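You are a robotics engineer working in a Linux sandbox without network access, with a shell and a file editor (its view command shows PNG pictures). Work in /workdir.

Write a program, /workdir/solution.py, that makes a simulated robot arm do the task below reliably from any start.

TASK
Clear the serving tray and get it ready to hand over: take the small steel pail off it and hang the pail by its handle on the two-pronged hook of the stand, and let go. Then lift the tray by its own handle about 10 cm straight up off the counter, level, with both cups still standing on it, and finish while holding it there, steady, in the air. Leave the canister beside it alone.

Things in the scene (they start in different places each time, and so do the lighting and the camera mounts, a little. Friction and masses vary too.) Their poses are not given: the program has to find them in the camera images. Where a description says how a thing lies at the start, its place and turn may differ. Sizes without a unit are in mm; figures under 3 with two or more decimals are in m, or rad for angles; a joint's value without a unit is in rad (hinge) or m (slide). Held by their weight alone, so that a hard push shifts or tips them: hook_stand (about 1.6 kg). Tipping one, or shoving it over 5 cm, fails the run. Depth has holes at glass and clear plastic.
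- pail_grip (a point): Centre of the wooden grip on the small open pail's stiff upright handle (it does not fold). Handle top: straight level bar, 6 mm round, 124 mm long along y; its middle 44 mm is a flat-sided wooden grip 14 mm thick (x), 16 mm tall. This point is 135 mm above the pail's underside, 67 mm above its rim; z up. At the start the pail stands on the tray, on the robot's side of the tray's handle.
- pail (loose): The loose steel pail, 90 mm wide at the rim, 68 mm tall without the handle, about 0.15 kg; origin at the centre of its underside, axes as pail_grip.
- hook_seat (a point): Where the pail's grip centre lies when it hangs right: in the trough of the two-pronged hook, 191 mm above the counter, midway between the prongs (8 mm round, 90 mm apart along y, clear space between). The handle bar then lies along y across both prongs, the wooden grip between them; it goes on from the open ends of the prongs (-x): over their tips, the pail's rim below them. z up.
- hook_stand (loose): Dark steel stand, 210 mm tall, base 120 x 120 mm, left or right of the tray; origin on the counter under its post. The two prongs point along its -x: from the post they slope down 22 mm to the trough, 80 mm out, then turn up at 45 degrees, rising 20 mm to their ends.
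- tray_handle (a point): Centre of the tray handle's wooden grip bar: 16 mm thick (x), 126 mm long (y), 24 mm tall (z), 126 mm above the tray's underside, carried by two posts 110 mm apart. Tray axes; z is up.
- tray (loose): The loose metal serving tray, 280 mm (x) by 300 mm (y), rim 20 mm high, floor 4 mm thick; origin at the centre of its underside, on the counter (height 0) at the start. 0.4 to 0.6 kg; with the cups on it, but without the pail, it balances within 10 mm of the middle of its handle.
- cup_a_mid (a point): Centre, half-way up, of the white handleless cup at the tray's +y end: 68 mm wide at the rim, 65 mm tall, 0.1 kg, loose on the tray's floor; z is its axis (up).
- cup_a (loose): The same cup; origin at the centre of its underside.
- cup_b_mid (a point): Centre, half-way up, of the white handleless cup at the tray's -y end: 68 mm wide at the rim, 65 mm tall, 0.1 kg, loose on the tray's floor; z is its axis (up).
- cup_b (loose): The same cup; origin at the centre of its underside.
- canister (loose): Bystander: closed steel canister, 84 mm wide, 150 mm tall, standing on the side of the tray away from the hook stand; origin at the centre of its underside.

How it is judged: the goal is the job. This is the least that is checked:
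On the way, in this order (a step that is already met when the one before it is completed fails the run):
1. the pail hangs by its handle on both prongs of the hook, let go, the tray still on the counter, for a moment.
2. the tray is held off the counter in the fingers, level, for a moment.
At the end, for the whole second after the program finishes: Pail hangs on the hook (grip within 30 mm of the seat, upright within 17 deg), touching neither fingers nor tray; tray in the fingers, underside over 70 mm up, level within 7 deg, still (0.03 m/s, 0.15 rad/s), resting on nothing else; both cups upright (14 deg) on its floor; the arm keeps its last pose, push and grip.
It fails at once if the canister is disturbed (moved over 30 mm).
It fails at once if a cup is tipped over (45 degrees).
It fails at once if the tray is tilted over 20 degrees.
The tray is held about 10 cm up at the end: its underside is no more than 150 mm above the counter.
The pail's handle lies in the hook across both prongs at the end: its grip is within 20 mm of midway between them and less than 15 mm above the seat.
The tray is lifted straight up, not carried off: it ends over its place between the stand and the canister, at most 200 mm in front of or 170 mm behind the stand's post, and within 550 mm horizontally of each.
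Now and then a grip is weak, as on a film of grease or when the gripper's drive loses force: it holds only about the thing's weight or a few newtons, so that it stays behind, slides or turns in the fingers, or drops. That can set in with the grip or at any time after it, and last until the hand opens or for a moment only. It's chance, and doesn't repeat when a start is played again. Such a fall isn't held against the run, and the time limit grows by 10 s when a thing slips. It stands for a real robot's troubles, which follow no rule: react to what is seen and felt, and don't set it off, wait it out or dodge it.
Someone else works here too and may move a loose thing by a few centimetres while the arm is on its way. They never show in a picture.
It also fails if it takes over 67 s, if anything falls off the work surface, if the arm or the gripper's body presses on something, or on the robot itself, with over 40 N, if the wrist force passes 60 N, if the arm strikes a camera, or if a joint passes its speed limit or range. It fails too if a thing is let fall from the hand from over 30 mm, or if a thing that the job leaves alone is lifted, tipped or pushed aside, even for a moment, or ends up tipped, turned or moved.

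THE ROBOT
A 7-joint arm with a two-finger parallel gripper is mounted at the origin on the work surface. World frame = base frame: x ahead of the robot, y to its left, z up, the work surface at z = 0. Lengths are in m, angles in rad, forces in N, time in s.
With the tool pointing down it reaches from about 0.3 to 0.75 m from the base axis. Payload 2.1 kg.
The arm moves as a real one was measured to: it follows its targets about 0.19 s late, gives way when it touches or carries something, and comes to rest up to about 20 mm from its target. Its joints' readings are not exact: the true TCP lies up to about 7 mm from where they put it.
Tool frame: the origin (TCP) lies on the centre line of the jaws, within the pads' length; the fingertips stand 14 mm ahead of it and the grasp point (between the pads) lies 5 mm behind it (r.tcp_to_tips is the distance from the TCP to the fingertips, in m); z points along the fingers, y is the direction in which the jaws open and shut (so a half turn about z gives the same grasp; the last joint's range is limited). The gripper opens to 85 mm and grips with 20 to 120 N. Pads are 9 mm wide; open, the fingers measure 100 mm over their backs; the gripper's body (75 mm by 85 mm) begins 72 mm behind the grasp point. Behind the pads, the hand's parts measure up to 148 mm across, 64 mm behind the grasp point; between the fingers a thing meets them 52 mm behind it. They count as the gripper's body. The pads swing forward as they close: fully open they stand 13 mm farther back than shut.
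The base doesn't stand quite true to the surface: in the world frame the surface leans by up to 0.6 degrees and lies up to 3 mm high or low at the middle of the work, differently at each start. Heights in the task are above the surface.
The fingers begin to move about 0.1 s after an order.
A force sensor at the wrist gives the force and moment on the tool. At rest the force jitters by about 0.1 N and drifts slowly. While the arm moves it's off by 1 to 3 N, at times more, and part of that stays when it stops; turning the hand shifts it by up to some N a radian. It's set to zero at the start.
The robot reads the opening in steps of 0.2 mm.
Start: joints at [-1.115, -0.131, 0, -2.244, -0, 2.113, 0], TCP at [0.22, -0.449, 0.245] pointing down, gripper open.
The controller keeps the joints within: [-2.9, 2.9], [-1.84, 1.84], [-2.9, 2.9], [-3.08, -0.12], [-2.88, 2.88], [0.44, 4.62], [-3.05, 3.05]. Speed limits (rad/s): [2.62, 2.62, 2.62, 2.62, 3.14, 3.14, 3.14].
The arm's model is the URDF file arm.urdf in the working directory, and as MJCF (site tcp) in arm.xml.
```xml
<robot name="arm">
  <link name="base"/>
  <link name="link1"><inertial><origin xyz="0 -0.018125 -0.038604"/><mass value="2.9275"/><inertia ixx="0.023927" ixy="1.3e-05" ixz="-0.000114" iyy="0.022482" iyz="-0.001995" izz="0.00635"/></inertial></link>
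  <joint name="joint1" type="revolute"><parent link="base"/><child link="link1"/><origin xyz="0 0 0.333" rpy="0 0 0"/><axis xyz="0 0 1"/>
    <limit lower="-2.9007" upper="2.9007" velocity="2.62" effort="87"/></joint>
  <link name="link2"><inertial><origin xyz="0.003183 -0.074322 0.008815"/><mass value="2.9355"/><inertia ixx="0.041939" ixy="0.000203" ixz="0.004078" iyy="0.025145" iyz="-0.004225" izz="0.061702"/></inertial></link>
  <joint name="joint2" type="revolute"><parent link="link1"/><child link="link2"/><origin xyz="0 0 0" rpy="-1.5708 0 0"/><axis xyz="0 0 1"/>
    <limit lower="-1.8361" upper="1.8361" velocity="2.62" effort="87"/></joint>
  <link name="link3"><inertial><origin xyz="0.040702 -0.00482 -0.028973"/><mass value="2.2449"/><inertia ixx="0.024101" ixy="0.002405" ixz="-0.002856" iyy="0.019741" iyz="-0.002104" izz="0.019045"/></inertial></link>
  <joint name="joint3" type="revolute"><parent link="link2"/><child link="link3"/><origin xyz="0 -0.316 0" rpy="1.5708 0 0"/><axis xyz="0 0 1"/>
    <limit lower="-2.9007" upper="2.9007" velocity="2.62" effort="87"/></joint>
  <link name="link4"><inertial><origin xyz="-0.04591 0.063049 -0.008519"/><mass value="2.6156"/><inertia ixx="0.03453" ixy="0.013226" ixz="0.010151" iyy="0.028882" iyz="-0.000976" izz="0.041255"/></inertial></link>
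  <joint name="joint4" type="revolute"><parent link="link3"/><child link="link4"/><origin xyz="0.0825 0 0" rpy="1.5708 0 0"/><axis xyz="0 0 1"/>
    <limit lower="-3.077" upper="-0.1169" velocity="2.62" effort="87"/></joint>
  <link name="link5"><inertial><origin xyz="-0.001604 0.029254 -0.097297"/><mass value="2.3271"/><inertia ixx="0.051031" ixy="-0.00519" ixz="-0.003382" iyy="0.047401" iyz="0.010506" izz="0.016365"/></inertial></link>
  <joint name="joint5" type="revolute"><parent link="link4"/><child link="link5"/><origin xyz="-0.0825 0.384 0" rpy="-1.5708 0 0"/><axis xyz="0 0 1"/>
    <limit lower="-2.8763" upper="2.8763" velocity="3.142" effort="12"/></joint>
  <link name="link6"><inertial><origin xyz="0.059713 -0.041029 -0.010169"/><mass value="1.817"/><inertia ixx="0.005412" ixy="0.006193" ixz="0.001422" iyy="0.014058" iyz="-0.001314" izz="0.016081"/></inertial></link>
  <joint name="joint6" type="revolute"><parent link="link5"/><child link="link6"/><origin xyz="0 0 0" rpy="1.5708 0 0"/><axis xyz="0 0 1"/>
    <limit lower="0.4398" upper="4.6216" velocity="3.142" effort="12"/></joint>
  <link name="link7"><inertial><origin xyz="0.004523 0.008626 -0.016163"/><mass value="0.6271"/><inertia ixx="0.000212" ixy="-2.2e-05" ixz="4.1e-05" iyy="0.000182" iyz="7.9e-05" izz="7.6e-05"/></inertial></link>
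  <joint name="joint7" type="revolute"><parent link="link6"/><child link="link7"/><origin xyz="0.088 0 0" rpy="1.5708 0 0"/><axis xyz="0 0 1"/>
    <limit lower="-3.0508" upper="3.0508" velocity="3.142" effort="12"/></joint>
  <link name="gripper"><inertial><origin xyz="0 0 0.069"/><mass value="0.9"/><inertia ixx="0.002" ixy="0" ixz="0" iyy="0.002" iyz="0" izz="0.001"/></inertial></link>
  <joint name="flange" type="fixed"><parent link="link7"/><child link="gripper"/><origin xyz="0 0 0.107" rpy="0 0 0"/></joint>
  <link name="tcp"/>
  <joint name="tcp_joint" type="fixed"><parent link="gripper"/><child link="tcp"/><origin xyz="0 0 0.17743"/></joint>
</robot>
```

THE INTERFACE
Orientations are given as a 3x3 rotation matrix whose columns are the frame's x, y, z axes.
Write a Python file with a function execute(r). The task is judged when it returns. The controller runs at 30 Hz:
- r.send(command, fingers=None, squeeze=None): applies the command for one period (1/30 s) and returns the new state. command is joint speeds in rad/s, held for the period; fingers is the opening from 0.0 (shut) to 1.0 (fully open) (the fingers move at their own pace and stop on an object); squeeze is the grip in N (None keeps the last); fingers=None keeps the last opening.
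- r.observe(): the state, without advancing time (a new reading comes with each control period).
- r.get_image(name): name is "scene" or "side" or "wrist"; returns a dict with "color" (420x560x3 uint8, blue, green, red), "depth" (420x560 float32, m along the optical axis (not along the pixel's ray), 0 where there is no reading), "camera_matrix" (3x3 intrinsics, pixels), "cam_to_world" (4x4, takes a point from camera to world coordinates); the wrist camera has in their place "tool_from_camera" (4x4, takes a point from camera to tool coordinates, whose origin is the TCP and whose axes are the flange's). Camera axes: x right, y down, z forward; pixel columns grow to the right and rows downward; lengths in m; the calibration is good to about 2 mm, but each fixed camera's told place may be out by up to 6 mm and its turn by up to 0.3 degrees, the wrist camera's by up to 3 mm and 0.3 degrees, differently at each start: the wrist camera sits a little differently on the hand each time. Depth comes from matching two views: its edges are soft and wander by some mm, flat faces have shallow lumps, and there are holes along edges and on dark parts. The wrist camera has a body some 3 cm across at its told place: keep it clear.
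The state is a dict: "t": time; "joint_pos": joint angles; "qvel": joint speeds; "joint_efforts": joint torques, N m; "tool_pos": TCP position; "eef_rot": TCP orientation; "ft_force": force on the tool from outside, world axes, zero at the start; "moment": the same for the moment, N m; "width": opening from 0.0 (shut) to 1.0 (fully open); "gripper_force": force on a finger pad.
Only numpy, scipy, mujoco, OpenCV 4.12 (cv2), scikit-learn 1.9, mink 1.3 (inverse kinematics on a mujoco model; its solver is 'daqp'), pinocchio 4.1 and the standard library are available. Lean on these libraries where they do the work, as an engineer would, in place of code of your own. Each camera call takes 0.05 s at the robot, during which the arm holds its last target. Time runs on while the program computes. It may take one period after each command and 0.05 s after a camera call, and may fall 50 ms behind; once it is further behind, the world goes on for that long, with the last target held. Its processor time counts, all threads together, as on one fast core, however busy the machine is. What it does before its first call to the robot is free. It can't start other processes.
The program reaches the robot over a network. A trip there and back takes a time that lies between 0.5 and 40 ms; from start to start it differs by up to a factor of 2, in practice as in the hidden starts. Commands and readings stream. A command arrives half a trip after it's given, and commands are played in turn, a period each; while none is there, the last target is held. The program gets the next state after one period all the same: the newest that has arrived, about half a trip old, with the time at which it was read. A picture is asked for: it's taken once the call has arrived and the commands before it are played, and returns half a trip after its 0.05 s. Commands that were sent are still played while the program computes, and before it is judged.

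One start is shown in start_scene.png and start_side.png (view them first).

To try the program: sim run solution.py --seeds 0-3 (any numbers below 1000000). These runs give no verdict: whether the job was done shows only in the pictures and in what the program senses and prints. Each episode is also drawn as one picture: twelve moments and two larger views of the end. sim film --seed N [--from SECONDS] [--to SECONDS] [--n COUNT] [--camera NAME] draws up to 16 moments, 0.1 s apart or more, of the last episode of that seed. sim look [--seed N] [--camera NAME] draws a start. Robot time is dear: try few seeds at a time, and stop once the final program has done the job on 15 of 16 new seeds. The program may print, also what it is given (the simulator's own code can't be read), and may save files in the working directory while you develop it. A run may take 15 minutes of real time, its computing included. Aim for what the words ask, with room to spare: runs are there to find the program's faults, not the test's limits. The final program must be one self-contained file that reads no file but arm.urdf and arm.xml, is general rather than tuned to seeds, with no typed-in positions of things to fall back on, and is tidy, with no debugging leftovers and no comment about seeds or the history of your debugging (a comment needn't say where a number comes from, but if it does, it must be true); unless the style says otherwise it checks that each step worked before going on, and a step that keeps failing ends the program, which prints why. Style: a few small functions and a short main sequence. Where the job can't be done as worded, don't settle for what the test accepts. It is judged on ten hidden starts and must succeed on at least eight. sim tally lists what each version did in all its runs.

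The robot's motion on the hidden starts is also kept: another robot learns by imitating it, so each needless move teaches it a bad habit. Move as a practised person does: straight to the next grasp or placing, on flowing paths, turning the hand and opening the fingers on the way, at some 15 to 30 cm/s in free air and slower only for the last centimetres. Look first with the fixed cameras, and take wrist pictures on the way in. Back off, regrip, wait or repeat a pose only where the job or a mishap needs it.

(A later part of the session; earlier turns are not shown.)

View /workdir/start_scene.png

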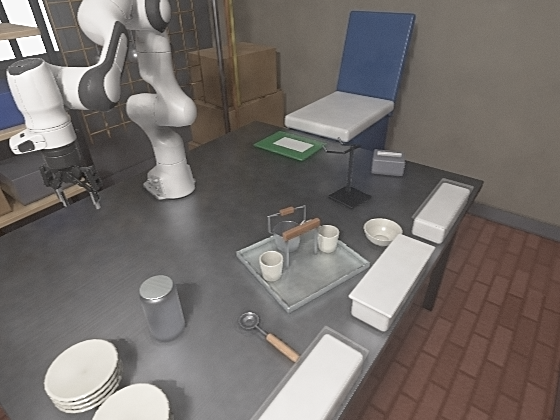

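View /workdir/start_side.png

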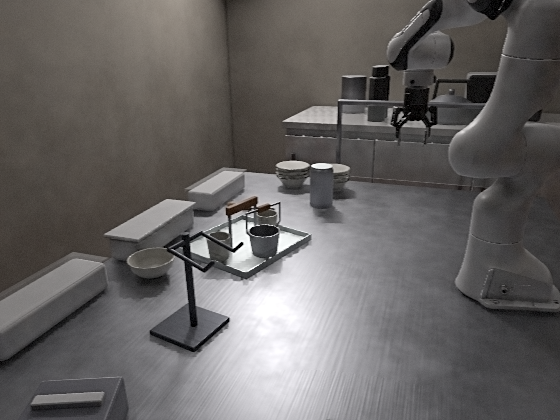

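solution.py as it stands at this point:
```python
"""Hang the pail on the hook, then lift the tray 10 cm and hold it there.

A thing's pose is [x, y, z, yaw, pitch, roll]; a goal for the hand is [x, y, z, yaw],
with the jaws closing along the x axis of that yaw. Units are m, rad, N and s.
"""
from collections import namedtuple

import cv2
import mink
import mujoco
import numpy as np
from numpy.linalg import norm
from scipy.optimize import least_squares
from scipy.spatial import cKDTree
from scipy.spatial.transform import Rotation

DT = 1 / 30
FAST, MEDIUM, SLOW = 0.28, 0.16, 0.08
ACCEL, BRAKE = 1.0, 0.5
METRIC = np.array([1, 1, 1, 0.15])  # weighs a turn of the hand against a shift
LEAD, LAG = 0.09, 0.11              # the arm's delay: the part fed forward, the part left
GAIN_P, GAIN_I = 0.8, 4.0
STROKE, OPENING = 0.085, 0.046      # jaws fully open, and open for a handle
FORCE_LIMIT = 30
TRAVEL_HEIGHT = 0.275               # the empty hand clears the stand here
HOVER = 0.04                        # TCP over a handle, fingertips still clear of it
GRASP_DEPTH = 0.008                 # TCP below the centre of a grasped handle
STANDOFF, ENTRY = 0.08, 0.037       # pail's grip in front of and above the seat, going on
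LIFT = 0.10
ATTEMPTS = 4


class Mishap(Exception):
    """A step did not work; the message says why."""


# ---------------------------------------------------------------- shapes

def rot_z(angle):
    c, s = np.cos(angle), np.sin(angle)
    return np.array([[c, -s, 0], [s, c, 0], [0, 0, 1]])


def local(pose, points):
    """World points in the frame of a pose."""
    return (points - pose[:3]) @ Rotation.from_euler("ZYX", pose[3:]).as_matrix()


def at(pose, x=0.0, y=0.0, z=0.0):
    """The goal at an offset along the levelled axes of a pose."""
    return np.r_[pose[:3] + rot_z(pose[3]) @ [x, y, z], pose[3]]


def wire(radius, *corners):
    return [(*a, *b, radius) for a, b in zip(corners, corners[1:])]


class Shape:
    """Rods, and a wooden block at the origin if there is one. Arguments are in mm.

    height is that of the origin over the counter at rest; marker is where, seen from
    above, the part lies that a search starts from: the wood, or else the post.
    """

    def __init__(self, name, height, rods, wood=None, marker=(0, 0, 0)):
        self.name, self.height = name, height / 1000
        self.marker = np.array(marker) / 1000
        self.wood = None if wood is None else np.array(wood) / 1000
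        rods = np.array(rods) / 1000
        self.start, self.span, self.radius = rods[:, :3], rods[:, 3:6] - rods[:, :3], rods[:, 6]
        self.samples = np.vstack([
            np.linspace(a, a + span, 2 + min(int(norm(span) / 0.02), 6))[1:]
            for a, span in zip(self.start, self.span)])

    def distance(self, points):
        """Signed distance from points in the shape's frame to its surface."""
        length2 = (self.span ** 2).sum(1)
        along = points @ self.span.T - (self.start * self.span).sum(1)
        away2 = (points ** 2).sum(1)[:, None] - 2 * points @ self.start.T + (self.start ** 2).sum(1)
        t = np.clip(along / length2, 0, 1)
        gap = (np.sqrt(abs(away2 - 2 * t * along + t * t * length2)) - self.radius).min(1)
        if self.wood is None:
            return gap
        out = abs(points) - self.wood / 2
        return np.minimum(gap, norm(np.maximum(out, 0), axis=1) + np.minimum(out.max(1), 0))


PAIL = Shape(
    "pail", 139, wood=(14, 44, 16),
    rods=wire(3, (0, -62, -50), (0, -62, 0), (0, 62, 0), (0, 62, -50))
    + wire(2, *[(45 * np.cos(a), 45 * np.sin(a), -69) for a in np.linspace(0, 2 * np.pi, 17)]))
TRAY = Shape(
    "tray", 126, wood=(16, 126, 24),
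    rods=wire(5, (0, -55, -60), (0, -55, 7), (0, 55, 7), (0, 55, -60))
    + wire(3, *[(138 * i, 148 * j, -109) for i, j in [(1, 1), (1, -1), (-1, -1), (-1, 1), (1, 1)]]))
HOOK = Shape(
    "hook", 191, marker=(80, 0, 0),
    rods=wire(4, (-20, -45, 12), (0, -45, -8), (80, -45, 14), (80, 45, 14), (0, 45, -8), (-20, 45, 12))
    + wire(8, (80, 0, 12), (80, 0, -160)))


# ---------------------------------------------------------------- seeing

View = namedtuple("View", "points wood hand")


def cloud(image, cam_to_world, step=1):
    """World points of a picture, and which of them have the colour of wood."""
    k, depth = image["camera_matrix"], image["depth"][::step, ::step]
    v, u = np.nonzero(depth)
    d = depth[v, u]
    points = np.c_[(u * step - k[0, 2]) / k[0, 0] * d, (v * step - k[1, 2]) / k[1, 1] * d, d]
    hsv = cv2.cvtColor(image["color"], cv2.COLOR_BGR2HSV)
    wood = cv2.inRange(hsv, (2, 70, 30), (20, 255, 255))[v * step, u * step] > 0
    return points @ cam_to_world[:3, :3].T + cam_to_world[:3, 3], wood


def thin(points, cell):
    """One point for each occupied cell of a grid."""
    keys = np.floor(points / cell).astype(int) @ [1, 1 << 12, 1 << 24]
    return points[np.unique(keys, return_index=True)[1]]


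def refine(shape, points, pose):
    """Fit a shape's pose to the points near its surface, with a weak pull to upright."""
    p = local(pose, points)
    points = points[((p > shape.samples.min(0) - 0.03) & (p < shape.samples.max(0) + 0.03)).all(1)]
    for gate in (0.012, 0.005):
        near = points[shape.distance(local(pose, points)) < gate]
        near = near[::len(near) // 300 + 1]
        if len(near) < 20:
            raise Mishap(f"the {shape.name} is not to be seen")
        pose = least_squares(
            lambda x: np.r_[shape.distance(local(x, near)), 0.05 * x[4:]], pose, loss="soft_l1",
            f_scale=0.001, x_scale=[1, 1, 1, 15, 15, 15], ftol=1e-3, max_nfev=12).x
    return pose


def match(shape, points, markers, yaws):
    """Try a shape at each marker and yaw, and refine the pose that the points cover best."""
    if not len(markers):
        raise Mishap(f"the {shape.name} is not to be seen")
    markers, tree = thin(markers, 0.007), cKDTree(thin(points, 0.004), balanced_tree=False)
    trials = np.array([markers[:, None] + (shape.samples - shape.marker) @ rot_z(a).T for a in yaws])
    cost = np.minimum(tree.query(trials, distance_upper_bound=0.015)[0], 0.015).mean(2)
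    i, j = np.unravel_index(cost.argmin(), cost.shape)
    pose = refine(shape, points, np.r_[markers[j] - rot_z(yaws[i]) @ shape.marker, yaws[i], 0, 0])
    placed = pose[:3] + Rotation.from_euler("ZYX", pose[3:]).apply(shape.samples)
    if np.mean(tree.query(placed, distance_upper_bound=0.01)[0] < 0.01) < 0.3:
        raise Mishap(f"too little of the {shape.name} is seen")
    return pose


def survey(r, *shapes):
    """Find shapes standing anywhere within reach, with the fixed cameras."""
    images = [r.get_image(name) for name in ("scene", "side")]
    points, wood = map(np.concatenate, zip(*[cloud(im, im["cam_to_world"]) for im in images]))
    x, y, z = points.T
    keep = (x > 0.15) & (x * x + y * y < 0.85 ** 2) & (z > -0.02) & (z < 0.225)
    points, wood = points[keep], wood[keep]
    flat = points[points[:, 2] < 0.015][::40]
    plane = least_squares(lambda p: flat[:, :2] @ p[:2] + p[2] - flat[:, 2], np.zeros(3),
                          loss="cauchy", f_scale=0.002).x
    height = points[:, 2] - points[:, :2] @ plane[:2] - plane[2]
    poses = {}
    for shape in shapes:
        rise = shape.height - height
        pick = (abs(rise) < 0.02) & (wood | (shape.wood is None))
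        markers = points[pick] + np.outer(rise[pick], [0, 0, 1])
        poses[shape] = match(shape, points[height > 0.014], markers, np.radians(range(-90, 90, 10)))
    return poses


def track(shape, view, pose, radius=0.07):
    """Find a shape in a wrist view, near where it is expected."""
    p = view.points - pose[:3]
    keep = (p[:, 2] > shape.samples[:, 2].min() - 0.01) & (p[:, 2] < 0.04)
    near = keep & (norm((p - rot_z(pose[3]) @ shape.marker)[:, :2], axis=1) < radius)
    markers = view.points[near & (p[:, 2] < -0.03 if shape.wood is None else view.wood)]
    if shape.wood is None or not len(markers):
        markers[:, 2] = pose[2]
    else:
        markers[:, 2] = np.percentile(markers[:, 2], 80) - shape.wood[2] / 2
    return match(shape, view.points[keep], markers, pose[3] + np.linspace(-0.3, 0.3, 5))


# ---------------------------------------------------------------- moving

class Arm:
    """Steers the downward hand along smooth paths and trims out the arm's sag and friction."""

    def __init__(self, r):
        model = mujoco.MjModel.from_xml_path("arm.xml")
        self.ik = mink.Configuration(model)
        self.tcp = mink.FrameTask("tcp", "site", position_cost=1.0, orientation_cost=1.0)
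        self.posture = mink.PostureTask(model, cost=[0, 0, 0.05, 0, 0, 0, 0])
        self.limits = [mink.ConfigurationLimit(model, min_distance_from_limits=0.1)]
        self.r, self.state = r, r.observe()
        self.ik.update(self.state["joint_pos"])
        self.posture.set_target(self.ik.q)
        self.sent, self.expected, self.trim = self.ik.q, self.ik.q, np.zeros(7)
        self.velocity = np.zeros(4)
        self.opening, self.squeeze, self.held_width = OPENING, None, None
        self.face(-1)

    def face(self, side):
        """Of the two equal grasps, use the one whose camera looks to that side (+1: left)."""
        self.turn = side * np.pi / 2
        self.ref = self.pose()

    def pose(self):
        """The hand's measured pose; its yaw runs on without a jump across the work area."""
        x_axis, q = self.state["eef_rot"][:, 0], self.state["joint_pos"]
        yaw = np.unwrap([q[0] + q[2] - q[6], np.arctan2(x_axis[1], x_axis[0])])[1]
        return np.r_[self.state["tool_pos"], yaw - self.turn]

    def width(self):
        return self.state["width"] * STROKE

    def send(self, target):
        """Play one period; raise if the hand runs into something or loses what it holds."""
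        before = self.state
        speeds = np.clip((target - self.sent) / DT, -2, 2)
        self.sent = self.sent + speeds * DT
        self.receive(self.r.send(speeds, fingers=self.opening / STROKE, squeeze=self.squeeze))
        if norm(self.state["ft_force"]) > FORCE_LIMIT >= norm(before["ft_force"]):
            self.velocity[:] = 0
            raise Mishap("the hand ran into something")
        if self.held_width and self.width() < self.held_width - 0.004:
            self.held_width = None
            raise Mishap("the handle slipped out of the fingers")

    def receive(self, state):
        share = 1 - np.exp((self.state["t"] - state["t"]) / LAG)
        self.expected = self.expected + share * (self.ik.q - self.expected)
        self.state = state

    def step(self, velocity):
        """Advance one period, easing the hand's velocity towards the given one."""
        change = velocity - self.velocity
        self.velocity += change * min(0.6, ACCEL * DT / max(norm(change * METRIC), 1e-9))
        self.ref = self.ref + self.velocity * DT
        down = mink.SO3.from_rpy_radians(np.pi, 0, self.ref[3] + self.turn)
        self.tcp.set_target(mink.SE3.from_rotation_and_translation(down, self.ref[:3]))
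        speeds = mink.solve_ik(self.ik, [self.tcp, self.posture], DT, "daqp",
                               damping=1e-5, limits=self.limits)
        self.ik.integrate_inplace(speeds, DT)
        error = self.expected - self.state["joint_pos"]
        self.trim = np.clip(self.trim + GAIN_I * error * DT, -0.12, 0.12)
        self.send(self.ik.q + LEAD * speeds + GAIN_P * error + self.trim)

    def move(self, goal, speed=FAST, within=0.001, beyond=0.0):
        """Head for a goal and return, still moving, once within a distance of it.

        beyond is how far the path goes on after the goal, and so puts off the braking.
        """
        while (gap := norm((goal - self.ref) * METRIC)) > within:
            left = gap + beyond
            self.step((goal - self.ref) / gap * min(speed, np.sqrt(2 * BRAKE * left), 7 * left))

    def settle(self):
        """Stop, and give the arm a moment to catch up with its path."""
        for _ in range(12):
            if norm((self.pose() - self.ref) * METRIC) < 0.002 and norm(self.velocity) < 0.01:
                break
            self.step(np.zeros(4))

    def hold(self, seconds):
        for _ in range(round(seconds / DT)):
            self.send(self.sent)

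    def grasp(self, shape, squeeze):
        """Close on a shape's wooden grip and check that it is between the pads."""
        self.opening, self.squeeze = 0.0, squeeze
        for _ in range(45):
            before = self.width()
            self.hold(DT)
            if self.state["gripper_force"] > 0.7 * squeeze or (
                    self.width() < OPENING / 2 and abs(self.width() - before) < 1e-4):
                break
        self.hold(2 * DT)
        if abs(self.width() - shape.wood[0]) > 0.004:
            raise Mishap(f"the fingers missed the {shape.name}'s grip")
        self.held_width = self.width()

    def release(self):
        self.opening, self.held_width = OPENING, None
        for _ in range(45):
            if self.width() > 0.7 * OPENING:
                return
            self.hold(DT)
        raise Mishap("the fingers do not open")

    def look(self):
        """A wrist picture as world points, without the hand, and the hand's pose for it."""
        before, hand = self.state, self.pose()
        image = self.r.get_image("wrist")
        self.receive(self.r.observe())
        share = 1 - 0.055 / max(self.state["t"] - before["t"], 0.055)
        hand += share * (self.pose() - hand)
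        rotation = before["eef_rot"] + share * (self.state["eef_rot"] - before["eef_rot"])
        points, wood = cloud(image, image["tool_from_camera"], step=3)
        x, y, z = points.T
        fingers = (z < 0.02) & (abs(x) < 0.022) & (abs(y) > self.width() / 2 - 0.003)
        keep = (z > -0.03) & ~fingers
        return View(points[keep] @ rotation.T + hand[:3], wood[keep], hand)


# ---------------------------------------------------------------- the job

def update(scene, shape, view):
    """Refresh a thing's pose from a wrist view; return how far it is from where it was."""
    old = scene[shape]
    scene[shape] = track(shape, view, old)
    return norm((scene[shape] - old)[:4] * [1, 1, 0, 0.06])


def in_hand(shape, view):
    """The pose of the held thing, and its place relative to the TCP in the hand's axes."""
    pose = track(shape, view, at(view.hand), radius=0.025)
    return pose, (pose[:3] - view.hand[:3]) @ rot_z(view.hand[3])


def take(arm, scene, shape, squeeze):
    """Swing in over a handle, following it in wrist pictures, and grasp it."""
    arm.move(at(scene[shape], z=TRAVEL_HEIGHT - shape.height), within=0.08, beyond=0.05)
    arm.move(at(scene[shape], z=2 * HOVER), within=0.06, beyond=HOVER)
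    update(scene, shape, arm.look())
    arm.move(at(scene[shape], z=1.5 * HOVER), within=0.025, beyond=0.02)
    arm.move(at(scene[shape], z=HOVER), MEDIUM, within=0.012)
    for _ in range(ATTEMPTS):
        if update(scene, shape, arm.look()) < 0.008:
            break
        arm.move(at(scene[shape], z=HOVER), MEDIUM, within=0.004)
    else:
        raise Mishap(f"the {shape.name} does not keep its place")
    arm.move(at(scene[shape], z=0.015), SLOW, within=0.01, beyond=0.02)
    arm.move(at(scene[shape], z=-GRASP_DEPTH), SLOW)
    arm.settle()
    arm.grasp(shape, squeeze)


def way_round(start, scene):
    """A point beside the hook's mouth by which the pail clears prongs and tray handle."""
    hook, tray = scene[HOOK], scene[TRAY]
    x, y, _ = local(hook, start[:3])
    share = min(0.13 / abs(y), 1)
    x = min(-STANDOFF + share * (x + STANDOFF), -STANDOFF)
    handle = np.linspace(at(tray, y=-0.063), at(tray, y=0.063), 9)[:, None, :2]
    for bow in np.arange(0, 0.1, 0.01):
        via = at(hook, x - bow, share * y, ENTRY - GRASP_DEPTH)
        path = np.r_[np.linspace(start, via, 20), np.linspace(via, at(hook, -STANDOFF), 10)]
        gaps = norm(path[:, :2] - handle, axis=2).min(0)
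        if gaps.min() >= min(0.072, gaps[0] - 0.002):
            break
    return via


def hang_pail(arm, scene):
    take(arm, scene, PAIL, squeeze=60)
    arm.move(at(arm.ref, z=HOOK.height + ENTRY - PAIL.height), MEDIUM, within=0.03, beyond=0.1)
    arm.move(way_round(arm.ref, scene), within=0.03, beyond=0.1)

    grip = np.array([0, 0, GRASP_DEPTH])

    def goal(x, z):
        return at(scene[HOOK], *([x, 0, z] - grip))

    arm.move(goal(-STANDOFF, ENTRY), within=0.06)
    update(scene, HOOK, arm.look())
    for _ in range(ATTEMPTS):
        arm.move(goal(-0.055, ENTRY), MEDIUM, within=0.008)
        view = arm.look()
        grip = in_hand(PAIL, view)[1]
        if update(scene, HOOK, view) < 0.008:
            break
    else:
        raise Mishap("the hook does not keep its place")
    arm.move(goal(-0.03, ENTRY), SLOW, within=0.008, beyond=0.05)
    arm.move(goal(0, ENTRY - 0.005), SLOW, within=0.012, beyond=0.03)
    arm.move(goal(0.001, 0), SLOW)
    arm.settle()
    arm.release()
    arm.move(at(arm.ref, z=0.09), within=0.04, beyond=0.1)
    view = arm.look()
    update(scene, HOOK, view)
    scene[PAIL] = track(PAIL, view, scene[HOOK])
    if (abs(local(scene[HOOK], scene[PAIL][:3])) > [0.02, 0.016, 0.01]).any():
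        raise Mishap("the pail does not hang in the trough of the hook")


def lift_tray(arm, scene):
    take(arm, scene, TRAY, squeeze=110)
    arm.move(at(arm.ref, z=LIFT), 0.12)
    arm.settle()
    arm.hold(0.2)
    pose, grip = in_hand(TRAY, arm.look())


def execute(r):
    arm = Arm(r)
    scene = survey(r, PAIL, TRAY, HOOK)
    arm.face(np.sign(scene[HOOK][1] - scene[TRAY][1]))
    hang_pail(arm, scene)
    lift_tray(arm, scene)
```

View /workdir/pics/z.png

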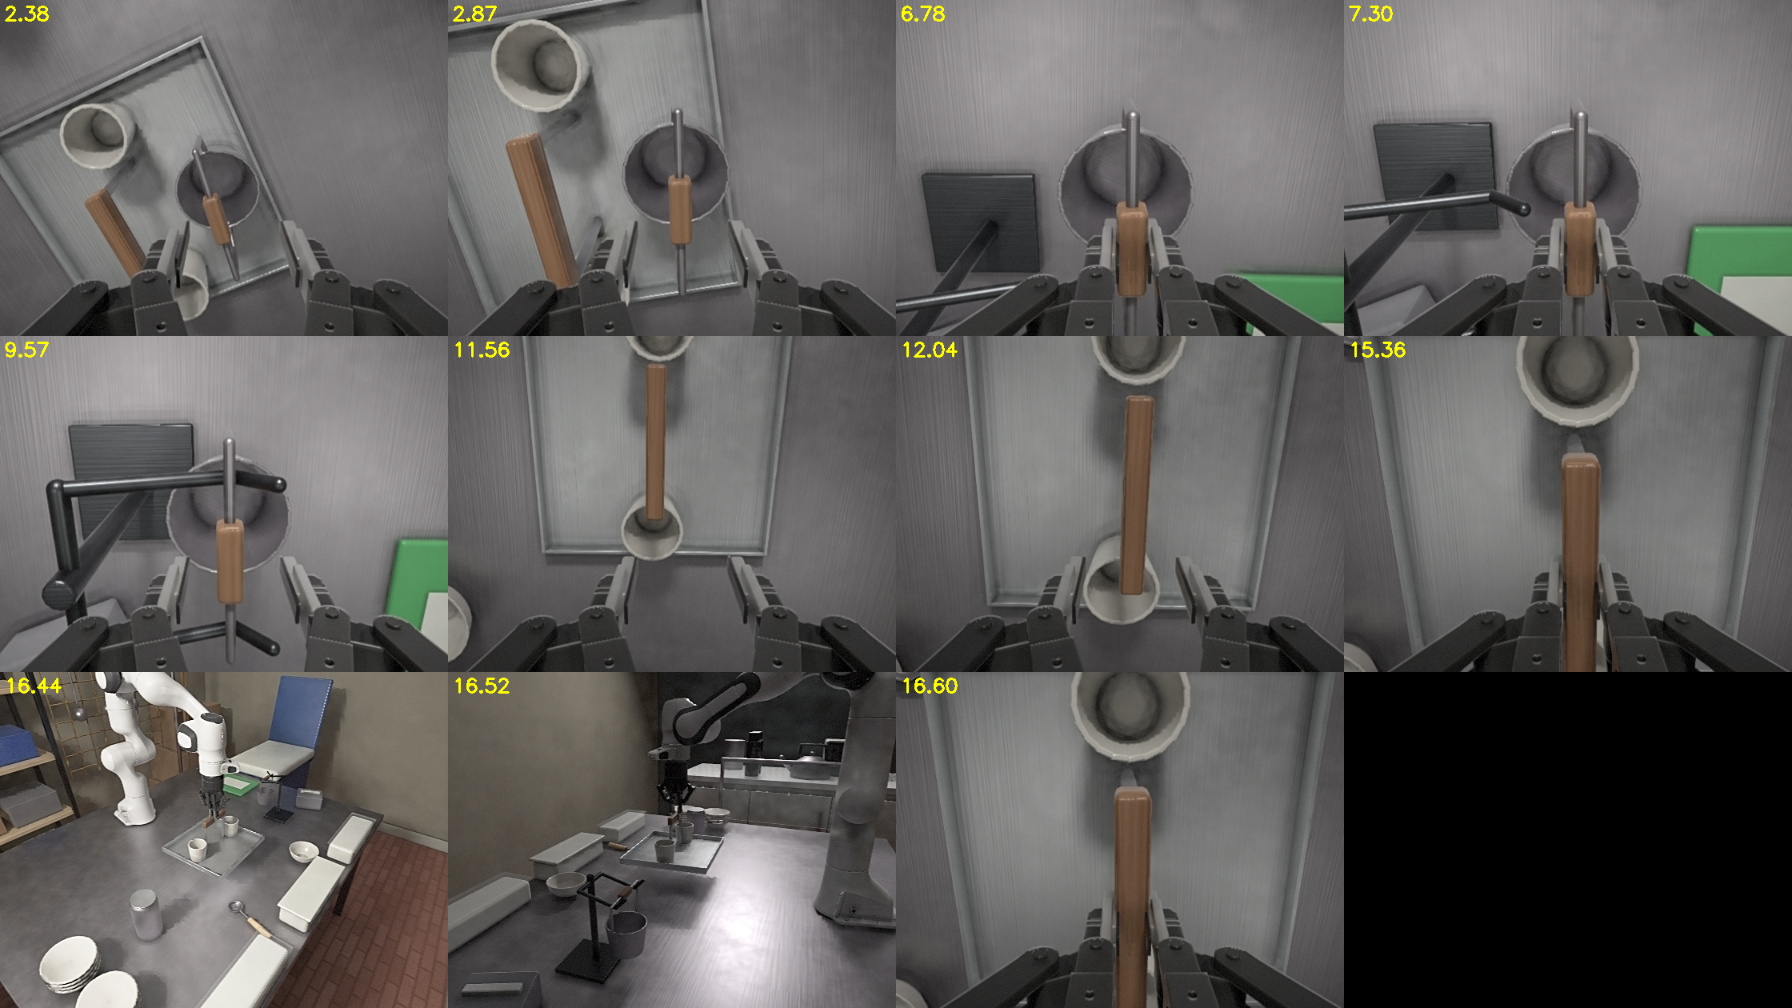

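```bash
cd /workdir; cat > ident.py <<'E'
import pickle,numpy as np
from scipy.optimize import least_squares
np.set_printoptions(precision=4,suppress=True,linewidth=200)
log=pickle.load(open('data/r11165406.pkl','rb'))[0]
t=np.array([l[2]['t'] for l in log]);q=np.array([l[2]['joint_pos'] for l in log]);u=q[0]+np.cumsum([l[0] for l in log],0)/30
k=t<13.5;A=(t[k],q[k],u[k])
log=pickle.load(open('data/exp1.pkl','rb'))[0]
B=(np.array([l[2]['t'] for l in log]),np.array([l[2]['joint_pos'] for l in log]),np.array([l[1] for l in log]))
def sim(p,t,q,u):
    d,tau,t2,f,off=p;h=.005;T=np.arange(t[0],t[-1],h);U=np.interp(T-d,t,u).tolist();x=q[0];v=0;X=[]
    for w in U:
        e=w-x+off;e-=max(-f,min(f,e));v+=(e/tau-v)*h/(t2+h);x+=v*h;X.append(x)
    return np.interp(t,T,X)-q
for j in(0,1,3,5,6):
  for D in(A,B):
    s=least_squares(lambda p:sim(p,D[0],D[1][:,j],D[2][:,j]),[.07,.1,.03,.01,0],bounds=([0,.01,0,0,-.05],[.3,.5,.3,.1,.05]),x_scale=[.1,.1,.1,.01,.01]);print(j,s.x,s.fun.std().round(4))
E
python3 ident.py
```

```text
0 [0.1287 0.0949 0.0401 0.0095 0.0043] 0.0042
0 [0.0796 0.1293 0.0667 0.0098 0.0048] 0.0014
1 [0.1597 0.1383 0.0465 0.0066 0.0109] 0.0096
1 [0.1312 0.1538 0.0612 0.0152 0.0059] 0.006
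3 [ 0.145   0.1769  0.0051  0.0057 -0.0026] 0.0126
3 [ 0.1127  0.1813  0.0377  0.015  -0.0068] 0.0074
5 [0.0883 0.136  0.0565 0.0227 0.0103] 0.0093
5 [0.1576 0.0257 0.1168 0.0245 0.0121] 0.0066
6 [0.1067 0.1187 0.0328 0.0208 0.0015] 0.0069
6 [0.1167 0.105  0.004  0.0246 0.0017] 0.0037
```

```bash
cd /workdir; cat > surr.py <<'E'
import pickle,numpy as np,mujoco
from scipy.optimize import least_squares
np.set_printoptions(precision=3,suppress=True,linewidth=200)
H=1/180
class Plant:
    def __init__(s,p,q0):
        s.m=m=mujoco.MjModel.from_xml_path('arm.xml');m.opt.gravity[:]=0;m.opt.timestep=H;s.d=mujoco.MjData(m)
        s.kq=np.array([40,30,50,25,35,25,10.])*p[2];m.dof_damping[:]=np.array([4,6,5,5,3,2,1.])*p[3]
        s.kx=np.repeat([750*p[4],15*p[5]],3);s.dx=np.repeat([37*p[6],2*p[7]],3)
        m.dof_frictionloss[:]=[p[8],p[9],p[8],p[10],p[11],p[11],p[12]];s.b=np.array([p[13],p[14],0,p[15],0,p[16],0]);m.dof_armature[:]+=p[17]
        m.dof_solimp[:,:2]=.999
        s.d.qpos[:]=q0;s.u=q0.copy();s.p=p;s.J=np.zeros((6,7));s.load=0
    def step(s,u):
        m,d,J=s.m,s.d,s.J;s.u+=(u-s.u)*H/(H+s.p[1]);mujoco.mj_step1(m,d);mujoco.mj_jacSite(m,d,J[:3],J[3:],0);e=s.u-d.qpos
        d.qfrc_applied[:]=s.kq*e+J.T@(s.kx*(J@e)-s.dx*(J@d.qvel))+s.b-J[2]*s.load;mujoco.mj_step2(m,d);return d.qpos.copy()
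def sim(p,t,q,u):
    T=np.arange(t[0],t[-1],H);ts=np.maximum(t[1:]-1/30,t[:-1]+1e-4)
    tt=np.r_[t[0],np.c_[ts,t[1:]].ravel()];uu=np.repeat(u,2,0)[:-1]
    U=np.array([np.interp(T-p[0],tt,uu[:,j]) for j in range(7)]).T;P=Plant(p,q[0]);X=np.array([P.step(w) for w in U])
    return np.array([np.interp(t,T,X[:,j]) for j in range(7)]).T-q
if __name__=='__main__':
    log=pickle.load(open('data/r11165406.pkl','rb'))[0]
    t=np.array([l[2]['t'] for l in log]);q=np.array([l[2]['joint_pos'] for l in log]);u=q[0]+np.cumsum([l[0] for l in log],0)/30
    k=t<13.5;A=(t[k],q[k],u[k])
    log=pickle.load(open('data/exp1.pkl','rb'))[0]
    B=(np.array([l[2]['t'] for l in log]),np.array([l[2]['joint_pos'] for l in log]),np.array([l[1] for l in log]))
    p0=np.r_[.04,.03,1,1,.6,1,1,1,1,1.5,1.2,.6,.5,0.1,0.1,0.1,0.1,.1];lo=np.zeros(18);lo[13:17]=-5
    s=least_squares(lambda p:np.r_[sim(p,*A),sim(p,*B)].ravel(),p0,bounds=(lo,10),x_scale=np.maximum(p0,.05),diff_step=1e-2,max_nfev=25,loss='soft_l1',f_scale=.003)
    print(s.x,sim(s.x,*A).std(0)*1e3,sim(s.x,*B).std(0)*1e3);np.save('data/plant.npy',s.x)
E
time OMP_NUM_THREADS=1 python3 surr.py
```

```text
[ 0.075  0.049  1.518  1.38   0.565  1.253  0.902  1.062  1.444  1.21   1.     1.25   0.697  0.585  1.172 -0.933  0.243  0.02 ] [1.791 3.421 4.055 4.467 2.837 2.441 2.106] [1.533 1.642 2.701 2.399 0.107 1.712 1.502]

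real	0m38.161s
user	0m37.886s
sys	0m0.158s
```

```bash
cd /workdir; python3 - <<'E'
s=open('solution.py').read()
s=s.replace("from collections import namedtuple","from collections import deque, namedtuple")
s=s.replace("""        self.sent, self.expected, self.trim = self.ik.q, self.ik.q, np.zeros(7)
""","""        self.sent, self.trim, self.drag = self.ik.q, np.zeros(7), np.zeros(7)
        self.history = deque([np.r_[self.state["t"], self.ik.q]], maxlen=15)
""")
s=s.replace("self.receive(self.r.send(speeds, fingers=self.opening / STROKE, squeeze=self.squeeze))","self.state = self.r.send(speeds, fingers=self.opening / STROKE, squeeze=self.squeeze)\n        self.history.append(np.r_[self.state[\"t\"], self.ik.q])")
s=s.replace("self.receive(self.r.observe())","self.state = self.r.observe()\n        self.history.append(np.r_[self.state[\"t\"], self.ik.q])")
a=s.index("    def receive");b=s.index("    def step");s=s[:a]+s[b:]
a=s.index("        error = self.expected");b=s.index("    def move")
s=s[:a]+'''        times, *joints = np.transpose(self.history)
        due = [np.interp(self.state["t"] - LAG, times, joint) for joint in joints]
        error = due - self.state["joint_pos"]
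        self.trim = np.clip(self.trim + GAIN_I * error * DT, -0.1, 0.1)
        self.drag = np.clip(self.drag + KD * speeds * DT, -FRICTION, FRICTION)
        self.send(self.ik.q + LEAD * speeds + self.drag + GAIN_P * error + self.trim)

'''+s[b:]
s=s.replace("GAIN_P, GAIN_I = 0.8, 4.0","GAIN_P, GAIN_I = 0.8, 4.0\nKD=2\nFRICTION = np.array([6, 12, 0, 15, 0, 22, 18]) / 1000  # how far a joint stops short")
open('solution.py','w').write(s)
E
cat > tune.py <<'E'
import solution as S,numpy as np,mujoco,sys
from surr import Plant,H
from scipy.spatial import cKDTree
from multiprocessing import Pool
p0=np.load('data/plant.npy')
class R:
    def __init__(s,p):
        q=np.array([-1.115,-.131,0,-2.244,0,2.113,0]);s.P=Plant(p,q);s.u=q.copy();s.buf=[q]*round(p[0]/H);s.t=0;s.log=[];s.adv(np.zeros(7),1)
    def adv(s,c,n):
        for _ in range(n): s.u=s.u+c*H;s.buf.append(s.u);s.P.step(s.buf.pop(0));s.t+=H
    def observe(s):
        d=s.P.d;return dict(t=s.t,joint_pos=d.qpos.copy(),qvel=d.qvel.copy(),tool_pos=d.site_xpos[0].copy(),eef_rot=d.site_xmat[0].reshape(3,3).copy(),ft_force=np.zeros(3),width=.5)
    def send(s,c,**k):
        s.adv(c,6);o=s.observe();s.log.append(np.r_[o['tool_pos'],s.arm.ref[:3]]);return o
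    def pic(s):
        s.adv(np.zeros(7),15);s.arm.state=s.observe();s.arm.history.append(np.r_[s.t,s.arm.ik.q])
def run(x,p):
    S.LEAD,S.LAG,S.GAIN_P,S.GAIN_I,S.KD,f=x;S.FRICTION=f*np.array([6,12,0,15,0,22,18])/1000
    r=R(p);a=r.arm=S.Arm(r);a.face(1);A=np.array;E=[]
    def fin(g): a.move(A(g),S.SLOW);a.settle();a.hold(.25);E.append(np.linalg.norm((a.pose()-g)*S.METRIC))
    def take(x,y):
        a.move(A([x,y,.275,0]),within=.08,beyond=.05);a.move(A([x,y,.22,0]),within=.06,beyond=.04);r.pic();a.move(A([x,y,.2,0]),within=.025,beyond=.02);a.move(A([x,y,.18,0]),S.MEDIUM,within=.012);r.pic();fin([x,y,.13,0])
    take(.45,-.05);a.move(A([.45,-.05,.22,0]),S.MEDIUM,within=.03,beyond=.1);a.move(A([.4,.27,.22,.2]),within=.03,beyond=.1);a.move(A([.4,.4,.22,.2]),within=.06);r.pic()
    a.move(A([.425,.4,.22,.2]),S.MEDIUM,within=.008);r.pic();a.move(A([.48,.41,.22,.2]),S.SLOW,within=.012,beyond=.03);fin([.48,.41,.185,.2]);a.move(A([.48,.41,.275,.2]),within=.04,beyond=.1);take(.62,0)
    L=A(r.log);ref=np.vstack([np.linspace(u,v,10) for u,v in zip(L[:-1,3:],L[1:,3:])]);ct=cKDTree(ref).query(L[:,:3])[0]
    return A([np.sqrt((ct**2).mean()),ct.max(),*E,np.sqrt((np.diff(L[:,:3],2,axis=0)**2).sum(1).mean())])*1e3
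V=[p0.copy() for _ in range(3)];V[1][0]+=.02;V[1][8:13]*=.6;V[1][13:17]*=-1;V[2][0]-=.02;V[2][8:13]*=1.5
def cost(x):
    o=np.array([run(x,p) for p in V]);return o[:,0].mean()+.2*o[:,1].mean()+o[:,2:5].mean()+2*o[:,5].mean(),o
if __name__=='__main__':
    mu=np.array([.05,.2,.3,2,2,.8]);sd=np.array([.04,.04,.2,.8,1,.3]);rng=np.random.default_rng(0)
    with Pool(4) as P:
        for it in range(8):
            X=np.maximum(mu+sd*rng.normal(size=(40,6)),0);c=np.array([o[0] for o in P.map(cost,X)]);e=X[c.argsort()[:8]];mu=e.mean(0);sd=.5*sd+.5*e.std(0);print(mu,c.min())
    print(cost(mu));print(cost([0,.2,0,0,0,0]))
E
time OMP_NUM_THREADS=1 python3 tune.py
```

```text
[0.022 0.219 0.341 2.166 1.714 0.644] 15.54026292480128
[0.018 0.229 0.48  2.186 1.601 0.513] 15.007171748255061
[0.018 0.231 0.56  2.066 2.213 0.444] 14.675744408516593
[0.014 0.233 0.7   1.934 2.451 0.365] 14.320620481099082
[0.011 0.23  0.779 1.831 2.4   0.392] 14.004855031562231
[0.011 0.223 0.781 1.749 2.822 0.53 ] 13.960060049513533
[0.013 0.217 0.816 1.75  3.185 0.517] 13.69186928634532
[0.012 0.22  0.823 1.686 3.357 0.555] 13.753260967757448
(np.float64(13.86128257071768), array([[ 3.34 ,  9.708,  1.051,  1.44 ,  0.959,  3.478],
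       [ 3.08 ,  7.2  ,  2.915,  1.774,  1.167,  3.46 ],
       [ 4.244, 10.95 ,  1.397,  1.51 ,  2.307,  3.316]]))
(np.float64(23.237390701932384), array([[ 6.428, 13.066,  3.87 ,  8.411,  5.772,  3.467],
       [ 4.615, 10.882,  7.445,  6.835,  5.899,  3.481],
       [ 8.299, 14.96 ,  6.986, 11.022,  9.205,  3.438]]))

real	0m38.139s
user	2m4.071s
sys	0m1.342s
```

```bash
cd /workdir; python3 - <<'E'
s=open('solution.py').read()
def rep(a,b):
    global s
    assert a in s,a
    s=s.replace(a,b)
a=s.index("LEAD, LAG =");b=s.index("STROKE, OPENING")
s=s[:a]+'''LAG = 0.225                         # how late the arm is let follow its path
GAIN_P, GAIN_I = 0.6, 1.8
FRICTION = np.array([3, 7, 0, 8, 0, 12, 10]) / 1000  # lead given to each joint to get it going
'''+s[b:]
rep("KD * speeds","3 * speeds");rep("LEAD * speeds + ","");rep("FORCE_LIMIT = 30","FORCE_LIMIT = 18")
a=s.index("    def send(");b=s.index("    def step(")
s=s[:a]+'''    def receive(self, state):
        self.state = state
        self.history.append(np.r_[state["t"], self.ik.q])

    def send(self, target):
        """Play one period; raise if the hand runs into something or loses what it holds."""
        speeds = np.clip((target - self.sent) / DT, -2, 2)
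        self.sent = self.sent + speeds * DT
        self.receive(self.r.send(speeds, fingers=self.opening / STROKE, squeeze=self.squeeze))
        self.pressing = self.pressing + 1 if norm(self.state["ft_force"]) > FORCE_LIMIT else 0
        if self.pressing == 2:
            self.ref, self.velocity = self.pose(), np.zeros(4)
            self.step(np.zeros(4))
            raise Mishap("the hand ran into something")
        if self.holding and self.width() < EMPTY:
            self.holding = False
            raise Mishap("the handle slipped out of the fingers")

'''+s[b:]
rep('''self.state = self.r.observe()
        self.history.append(np.r_[self.state["t"], self.ik.q])''','self.receive(self.r.observe())')
rep("self.opening, self.squeeze, self.held_width = OPENING, None, None","self.opening, self.squeeze, self.holding, self.pressing = OPENING, None, False, 0")
rep("STROKE, OPENING = 0.085, 0.046      # jaws fully open, and open for a handle","STROKE, OPENING, EMPTY = 0.085, 0.046, 0.006  # jaws fully open, open for a handle, on nothing")
rep("if abs(self.width() - shape.wood[0]) > 0.004:","if not EMPTY < self.width() < shape.wood[0] + 0.004:")
rep("self.held_width = self.width()","self.holding = True")
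rep("self.opening, self.held_width = OPENING, None","self.opening, self.holding = OPENING, False")
rep("for _ in range(12):","for _ in range(18):")
s=s[:s.index("def update(")]+'''def update(arm, scene, shape, view):
    """Refresh a thing's pose from a wrist view, or failing that with the fixed cameras.

    Return whether the wrist view showed it where it was thought to be.
    """
    old = scene[shape]
    try:
        scene[shape] = track(shape, view, old)
    except Mishap:
        scene.update(survey(arm.r, shape))
        return False
    return norm((scene[shape] - old)[:4] * [1, 1, 0, 0.06]) < 0.008


def in_hand(shape, view):
    """The pose of the held thing, and its place relative to the TCP in the hand's axes."""
    pose = track(shape, view, view.hand, radius=0.025)
    return pose, (pose[:3] - view.hand[:3]) @ rot_z(view.hand[3])


def take(arm, scene, shape, squeeze):
    """Swing in over a handle, following it in wrist pictures, and grasp it."""
    if norm((scene[shape][:4] - arm.ref)[:2]) > 0.08:
        arm.move(at(scene[shape], z=TRAVEL_HEIGHT - shape.height), within=0.07, beyond=0.05)
        arm.move(at(scene[shape], z=2 * HOVER), within=0.04, beyond=HOVER)
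        update(arm, scene, shape, arm.look())
    for _ in range(ATTEMPTS):
        arm.move(at(scene[shape], z=HOVER), MEDIUM, within=0.005, beyond=0.003)
        view = arm.look()
        if update(arm, scene, shape, view):
            break
    else:
        raise Mishap(f"the {shape.name} does not keep its place")
    arm.move(at(scene[shape], z=0.015), SLOW, within=0.01, beyond=0.02)
    arm.move(at(scene[shape], z=-GRASP_DEPTH), SLOW)
    arm.settle()
    arm.grasp(shape, squeeze)
    return view


def check_grip(arm, scene, shape, start):
    """If the thing lifted from start has slid or turned in the fingers, put it back."""
    pose, grip = in_hand(shape, arm.look())
    slid = scene[shape][2] - start[2] - grip[2]
    if slid > 0.005 or norm(pose[4:] - scene[shape][4:]) > (0.08 if shape is TRAY else 0.25):
        arm.move(at(start, z=max(slid, 0)), MEDIUM)
        arm.settle()
        arm.release()
        raise Mishap(f"the {shape.name} slid in the fingers")


def way_round(start, scene):
    """A point beside the hook's mouth by which the pail clears prongs and tray handle."""
    hook, tray = scene[HOOK], scene[TRAY]
    x, y, _ = local(hook, start[:3])
    share = 0.13 / max(abs(y), 0.13)
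    x = min(-STANDOFF + share * (x + STANDOFF), -STANDOFF)
    handle = np.linspace(at(tray, y=-0.063), at(tray, y=0.063), 9)[:, None, :2]
    for bow in np.arange(0, 0.1, 0.01):
        via = at(hook, x - bow, share * y, ENTRY - GRASP_DEPTH)
        path = np.r_[np.linspace(start, via, 20), np.linspace(via, at(hook, -STANDOFF), 10)]
        gaps = norm(path[:, :2] - handle, axis=2).min(0)
        if gaps.min() >= min(0.072, gaps[0] - 0.002):
            break
    return via


def pick_pail(arm, scene):
    """Lift the pail to the height of the hook's mouth, its rim clear of the tray's handle."""
    view = take(arm, scene, PAIL, squeeze=50)
    update(arm, scene, TRAY, view)
    start = arm.pose()
    x, y, _ = local(scene[TRAY], start[:3])
    if abs(x) < 0.063 and abs(y) < 0.11:
        arm.move(np.r_[at(scene[TRAY], -0.07, y)[:2], start[2] + 0.025, start[3]], SLOW, within=0.008)
    rise = scene[HOOK][2] + ENTRY - scene[PAIL][2]
    arm.move(at(arm.ref, z=rise), MEDIUM, within=0.02, beyond=0.1)
    check_grip(arm, scene, PAIL, start)


def hook_on(arm, scene):
    """Carry the pail to the hook, over the prongs' tips and down into the trough."""
    def goal(x, z):
        return at(scene[HOOK], *([x, 0, z] - grip))

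    grip = np.array([0, 0, GRASP_DEPTH])
    arm.move(way_round(arm.ref, scene), within=0.03, beyond=0.1)
    arm.move(goal(-STANDOFF, ENTRY), within=0.045)
    update(arm, scene, HOOK, arm.look())
    for _ in range(ATTEMPTS):
        arm.move(goal(-0.055, ENTRY), MEDIUM, within=0.005)
        view = arm.look()
        grip = in_hand(PAIL, view)[1]
        if update(arm, scene, HOOK, view):
            break
    else:
        raise Mishap("the hook does not keep its place")
    arm.move(goal(-0.03, ENTRY), SLOW, within=0.008, beyond=0.05)
    arm.move(goal(0.002, ENTRY - 0.005), SLOW, within=0.008, beyond=0.03)
    arm.move(goal(0.002, 0), SLOW)
    arm.settle()


def hangs(scene):
    return (abs(local(scene[HOOK], scene[PAIL][:3])) < [0.02, 0.016, 0.01]).all() \\
        and norm(scene[PAIL][4:]) < 0.25


def hang_pail(arm, scene):
    if not arm.holding:
        if hangs(scene):
            return
        pick_pail(arm, scene)
    hook_on(arm, scene)
    arm.release()
    arm.move(at(arm.ref, z=0.08), within=0.02, beyond=0.05)
    view = arm.look()
    update(arm, scene, HOOK, view)
    scene[PAIL] = track(PAIL, view, scene[HOOK])
    if not hangs(scene):
        raise Mishap("the pail does not hang in the trough of the hook")


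def lift_tray(arm, scene):
    """Lift the tray straight up, easing aside only if its rim would brush the hung pail."""
    take(arm, scene, TRAY, squeeze=100)
    start = arm.pose()
    y = local(scene[TRAY], scene[PAIL][:3])[1]
    aside = -np.sign(y) * max(0.225 - abs(y), 0)
    arm.move(at(start, y=aside, z=0.04), 0.1, within=0.004, beyond=0.06)
    check_grip(arm, scene, TRAY, start)
    arm.move(at(start, y=aside, z=LIFT), 0.1)
    arm.settle()
    arm.hold(0.2)
    check_grip(arm, scene, TRAY, start)
    arm.hold(DT)


def regroup(arm, scene, shape):
    """After a mishap: rise clear, with the hand open unless it has the pail, and look again."""
    if arm.holding and shape is PAIL:
        arm.move(at(arm.ref, z=scene[HOOK][2] + ENTRY - GRASP_DEPTH - arm.ref[2]), MEDIUM)
        return
    arm.settle()
    arm.release()
    arm.move(at(arm.ref, z=max(scene[shape][2] + 1.5 * HOVER - arm.ref[2], 0)), MEDIUM)
    arm.settle()
    scene.update(survey(arm.r, shape))


def attempt(step, arm, scene, shape):
    for tried in range(ATTEMPTS):
        try:
            if tried:
                regroup(arm, scene, shape)
            step(arm, scene)
            return True
        except Mishap as why:
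            print(f"{step.__name__}, {arm.state['t']:.1f} s: {why}")
    print(f"Giving up: {step.__name__} failed {ATTEMPTS} times.")
    return False


def execute(r):
    arm = Arm(r)
    scene = survey(r, PAIL, TRAY, HOOK)
    arm.face(np.sign(scene[HOOK][1] - scene[TRAY][1]))
    if attempt(hang_pail, arm, scene, PAIL):
        attempt(lift_tray, arm, scene, TRAY)
'''
open('solution.py','w').write(s)
E
cat solution.py tail.py > dev.py; sim run dev.py --seeds 0-7
```

```text
seed 0: ran (19.38 s, 0.32 s of it while the program computed)
  peaks (forces smoothed over 0.04 s; joint_speed as a share of its limit): {'wrist_N': 8.33, 'joint_speed': 0.32}
  printed:
    key 11059507 end 16.775
seed 1: ran (18.76 s, 0.21 s of it while the program computed)
  peaks (forces smoothed over 0.04 s; joint_speed as a share of its limit): {'wrist_N': 8.66, 'joint_speed': 0.32}
  printed:
    key 11148729 end 16.175
seed 2: ran (17.52 s, 0.15 s of it while the program computed)
  peaks (forces smoothed over 0.04 s; joint_speed as a share of its limit): {'wrist_N': 8.92, 'joint_speed': 0.35}; upsets: ['hook_stand was moved 19 mm at 8.6 s']
  printed:
    key 11237392 end 14.9833
seed 3: ran (19.37 s, 0.19 s of it while the program computed)
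  peaks (forces smoothed over 0.04 s; joint_speed as a share of its limit): {'wrist_N': 8.91, 'joint_speed': 0.27}; upsets: ['hook_stand was moved 25 mm at 6.6 s']
  printed:
    key 11165406 end 16.8167
seed 4: ran (17.16 s, 0.2 s of it while the program computed)
  peaks (forces smoothed over 0.04 s; joint_speed as a share of its limit): {'wrist_N': 8.24, 'joint_speed': 0.37}
  printed:
    key 11265314 end 14.5667
seed 5: ran (18.5 s, 0.17 s of it while the program computed)
  peaks (forces smoothed over 0.04 s; joint_speed as a share of its limit): {'wrist_N': 7.72, 'joint_speed': 0.3}
  printed:
    key 11122836 end 15.9667
seed 6: ran (23.89 s, 0.24 s of it while the program computed)
  peaks (forces smoothed over 0.04 s; joint_speed as a share of its limit): {'wrist_N': 9.07, 'joint_speed': 0.35}
  printed:
    hang_pail, 4.8 s: the fingers missed the pail's grip
    key 11131023 end 21.375
seed 7: ran (16.47 s, 0.14 s of it while the program computed)
  peaks (forces smoothed over 0.04 s; joint_speed as a share of its limit): {'wrist_N': 7.29, 'joint_speed': 0.24}
  printed:
    key 10964989 end 13.9667
seed 0 drawn, picture: /workdir/pics/film_18_0.png
seed 1 drawn, picture: /workdir/pics/film_18_1.png
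seed 2 drawn, picture: /workdir/pics/film_18_2.png
seed 3 drawn, picture: /workdir/pics/film_18_3.png
seed 4 drawn, picture: /workdir/pics/film_18_4.png
seed 5 drawn, picture: /workdir/pics/film_18_5.png
seed 6 drawn, picture: /workdir/pics/film_18_6.png
seed 7 drawn, picture: /workdir/pics/film_18_7.png
8 run
```

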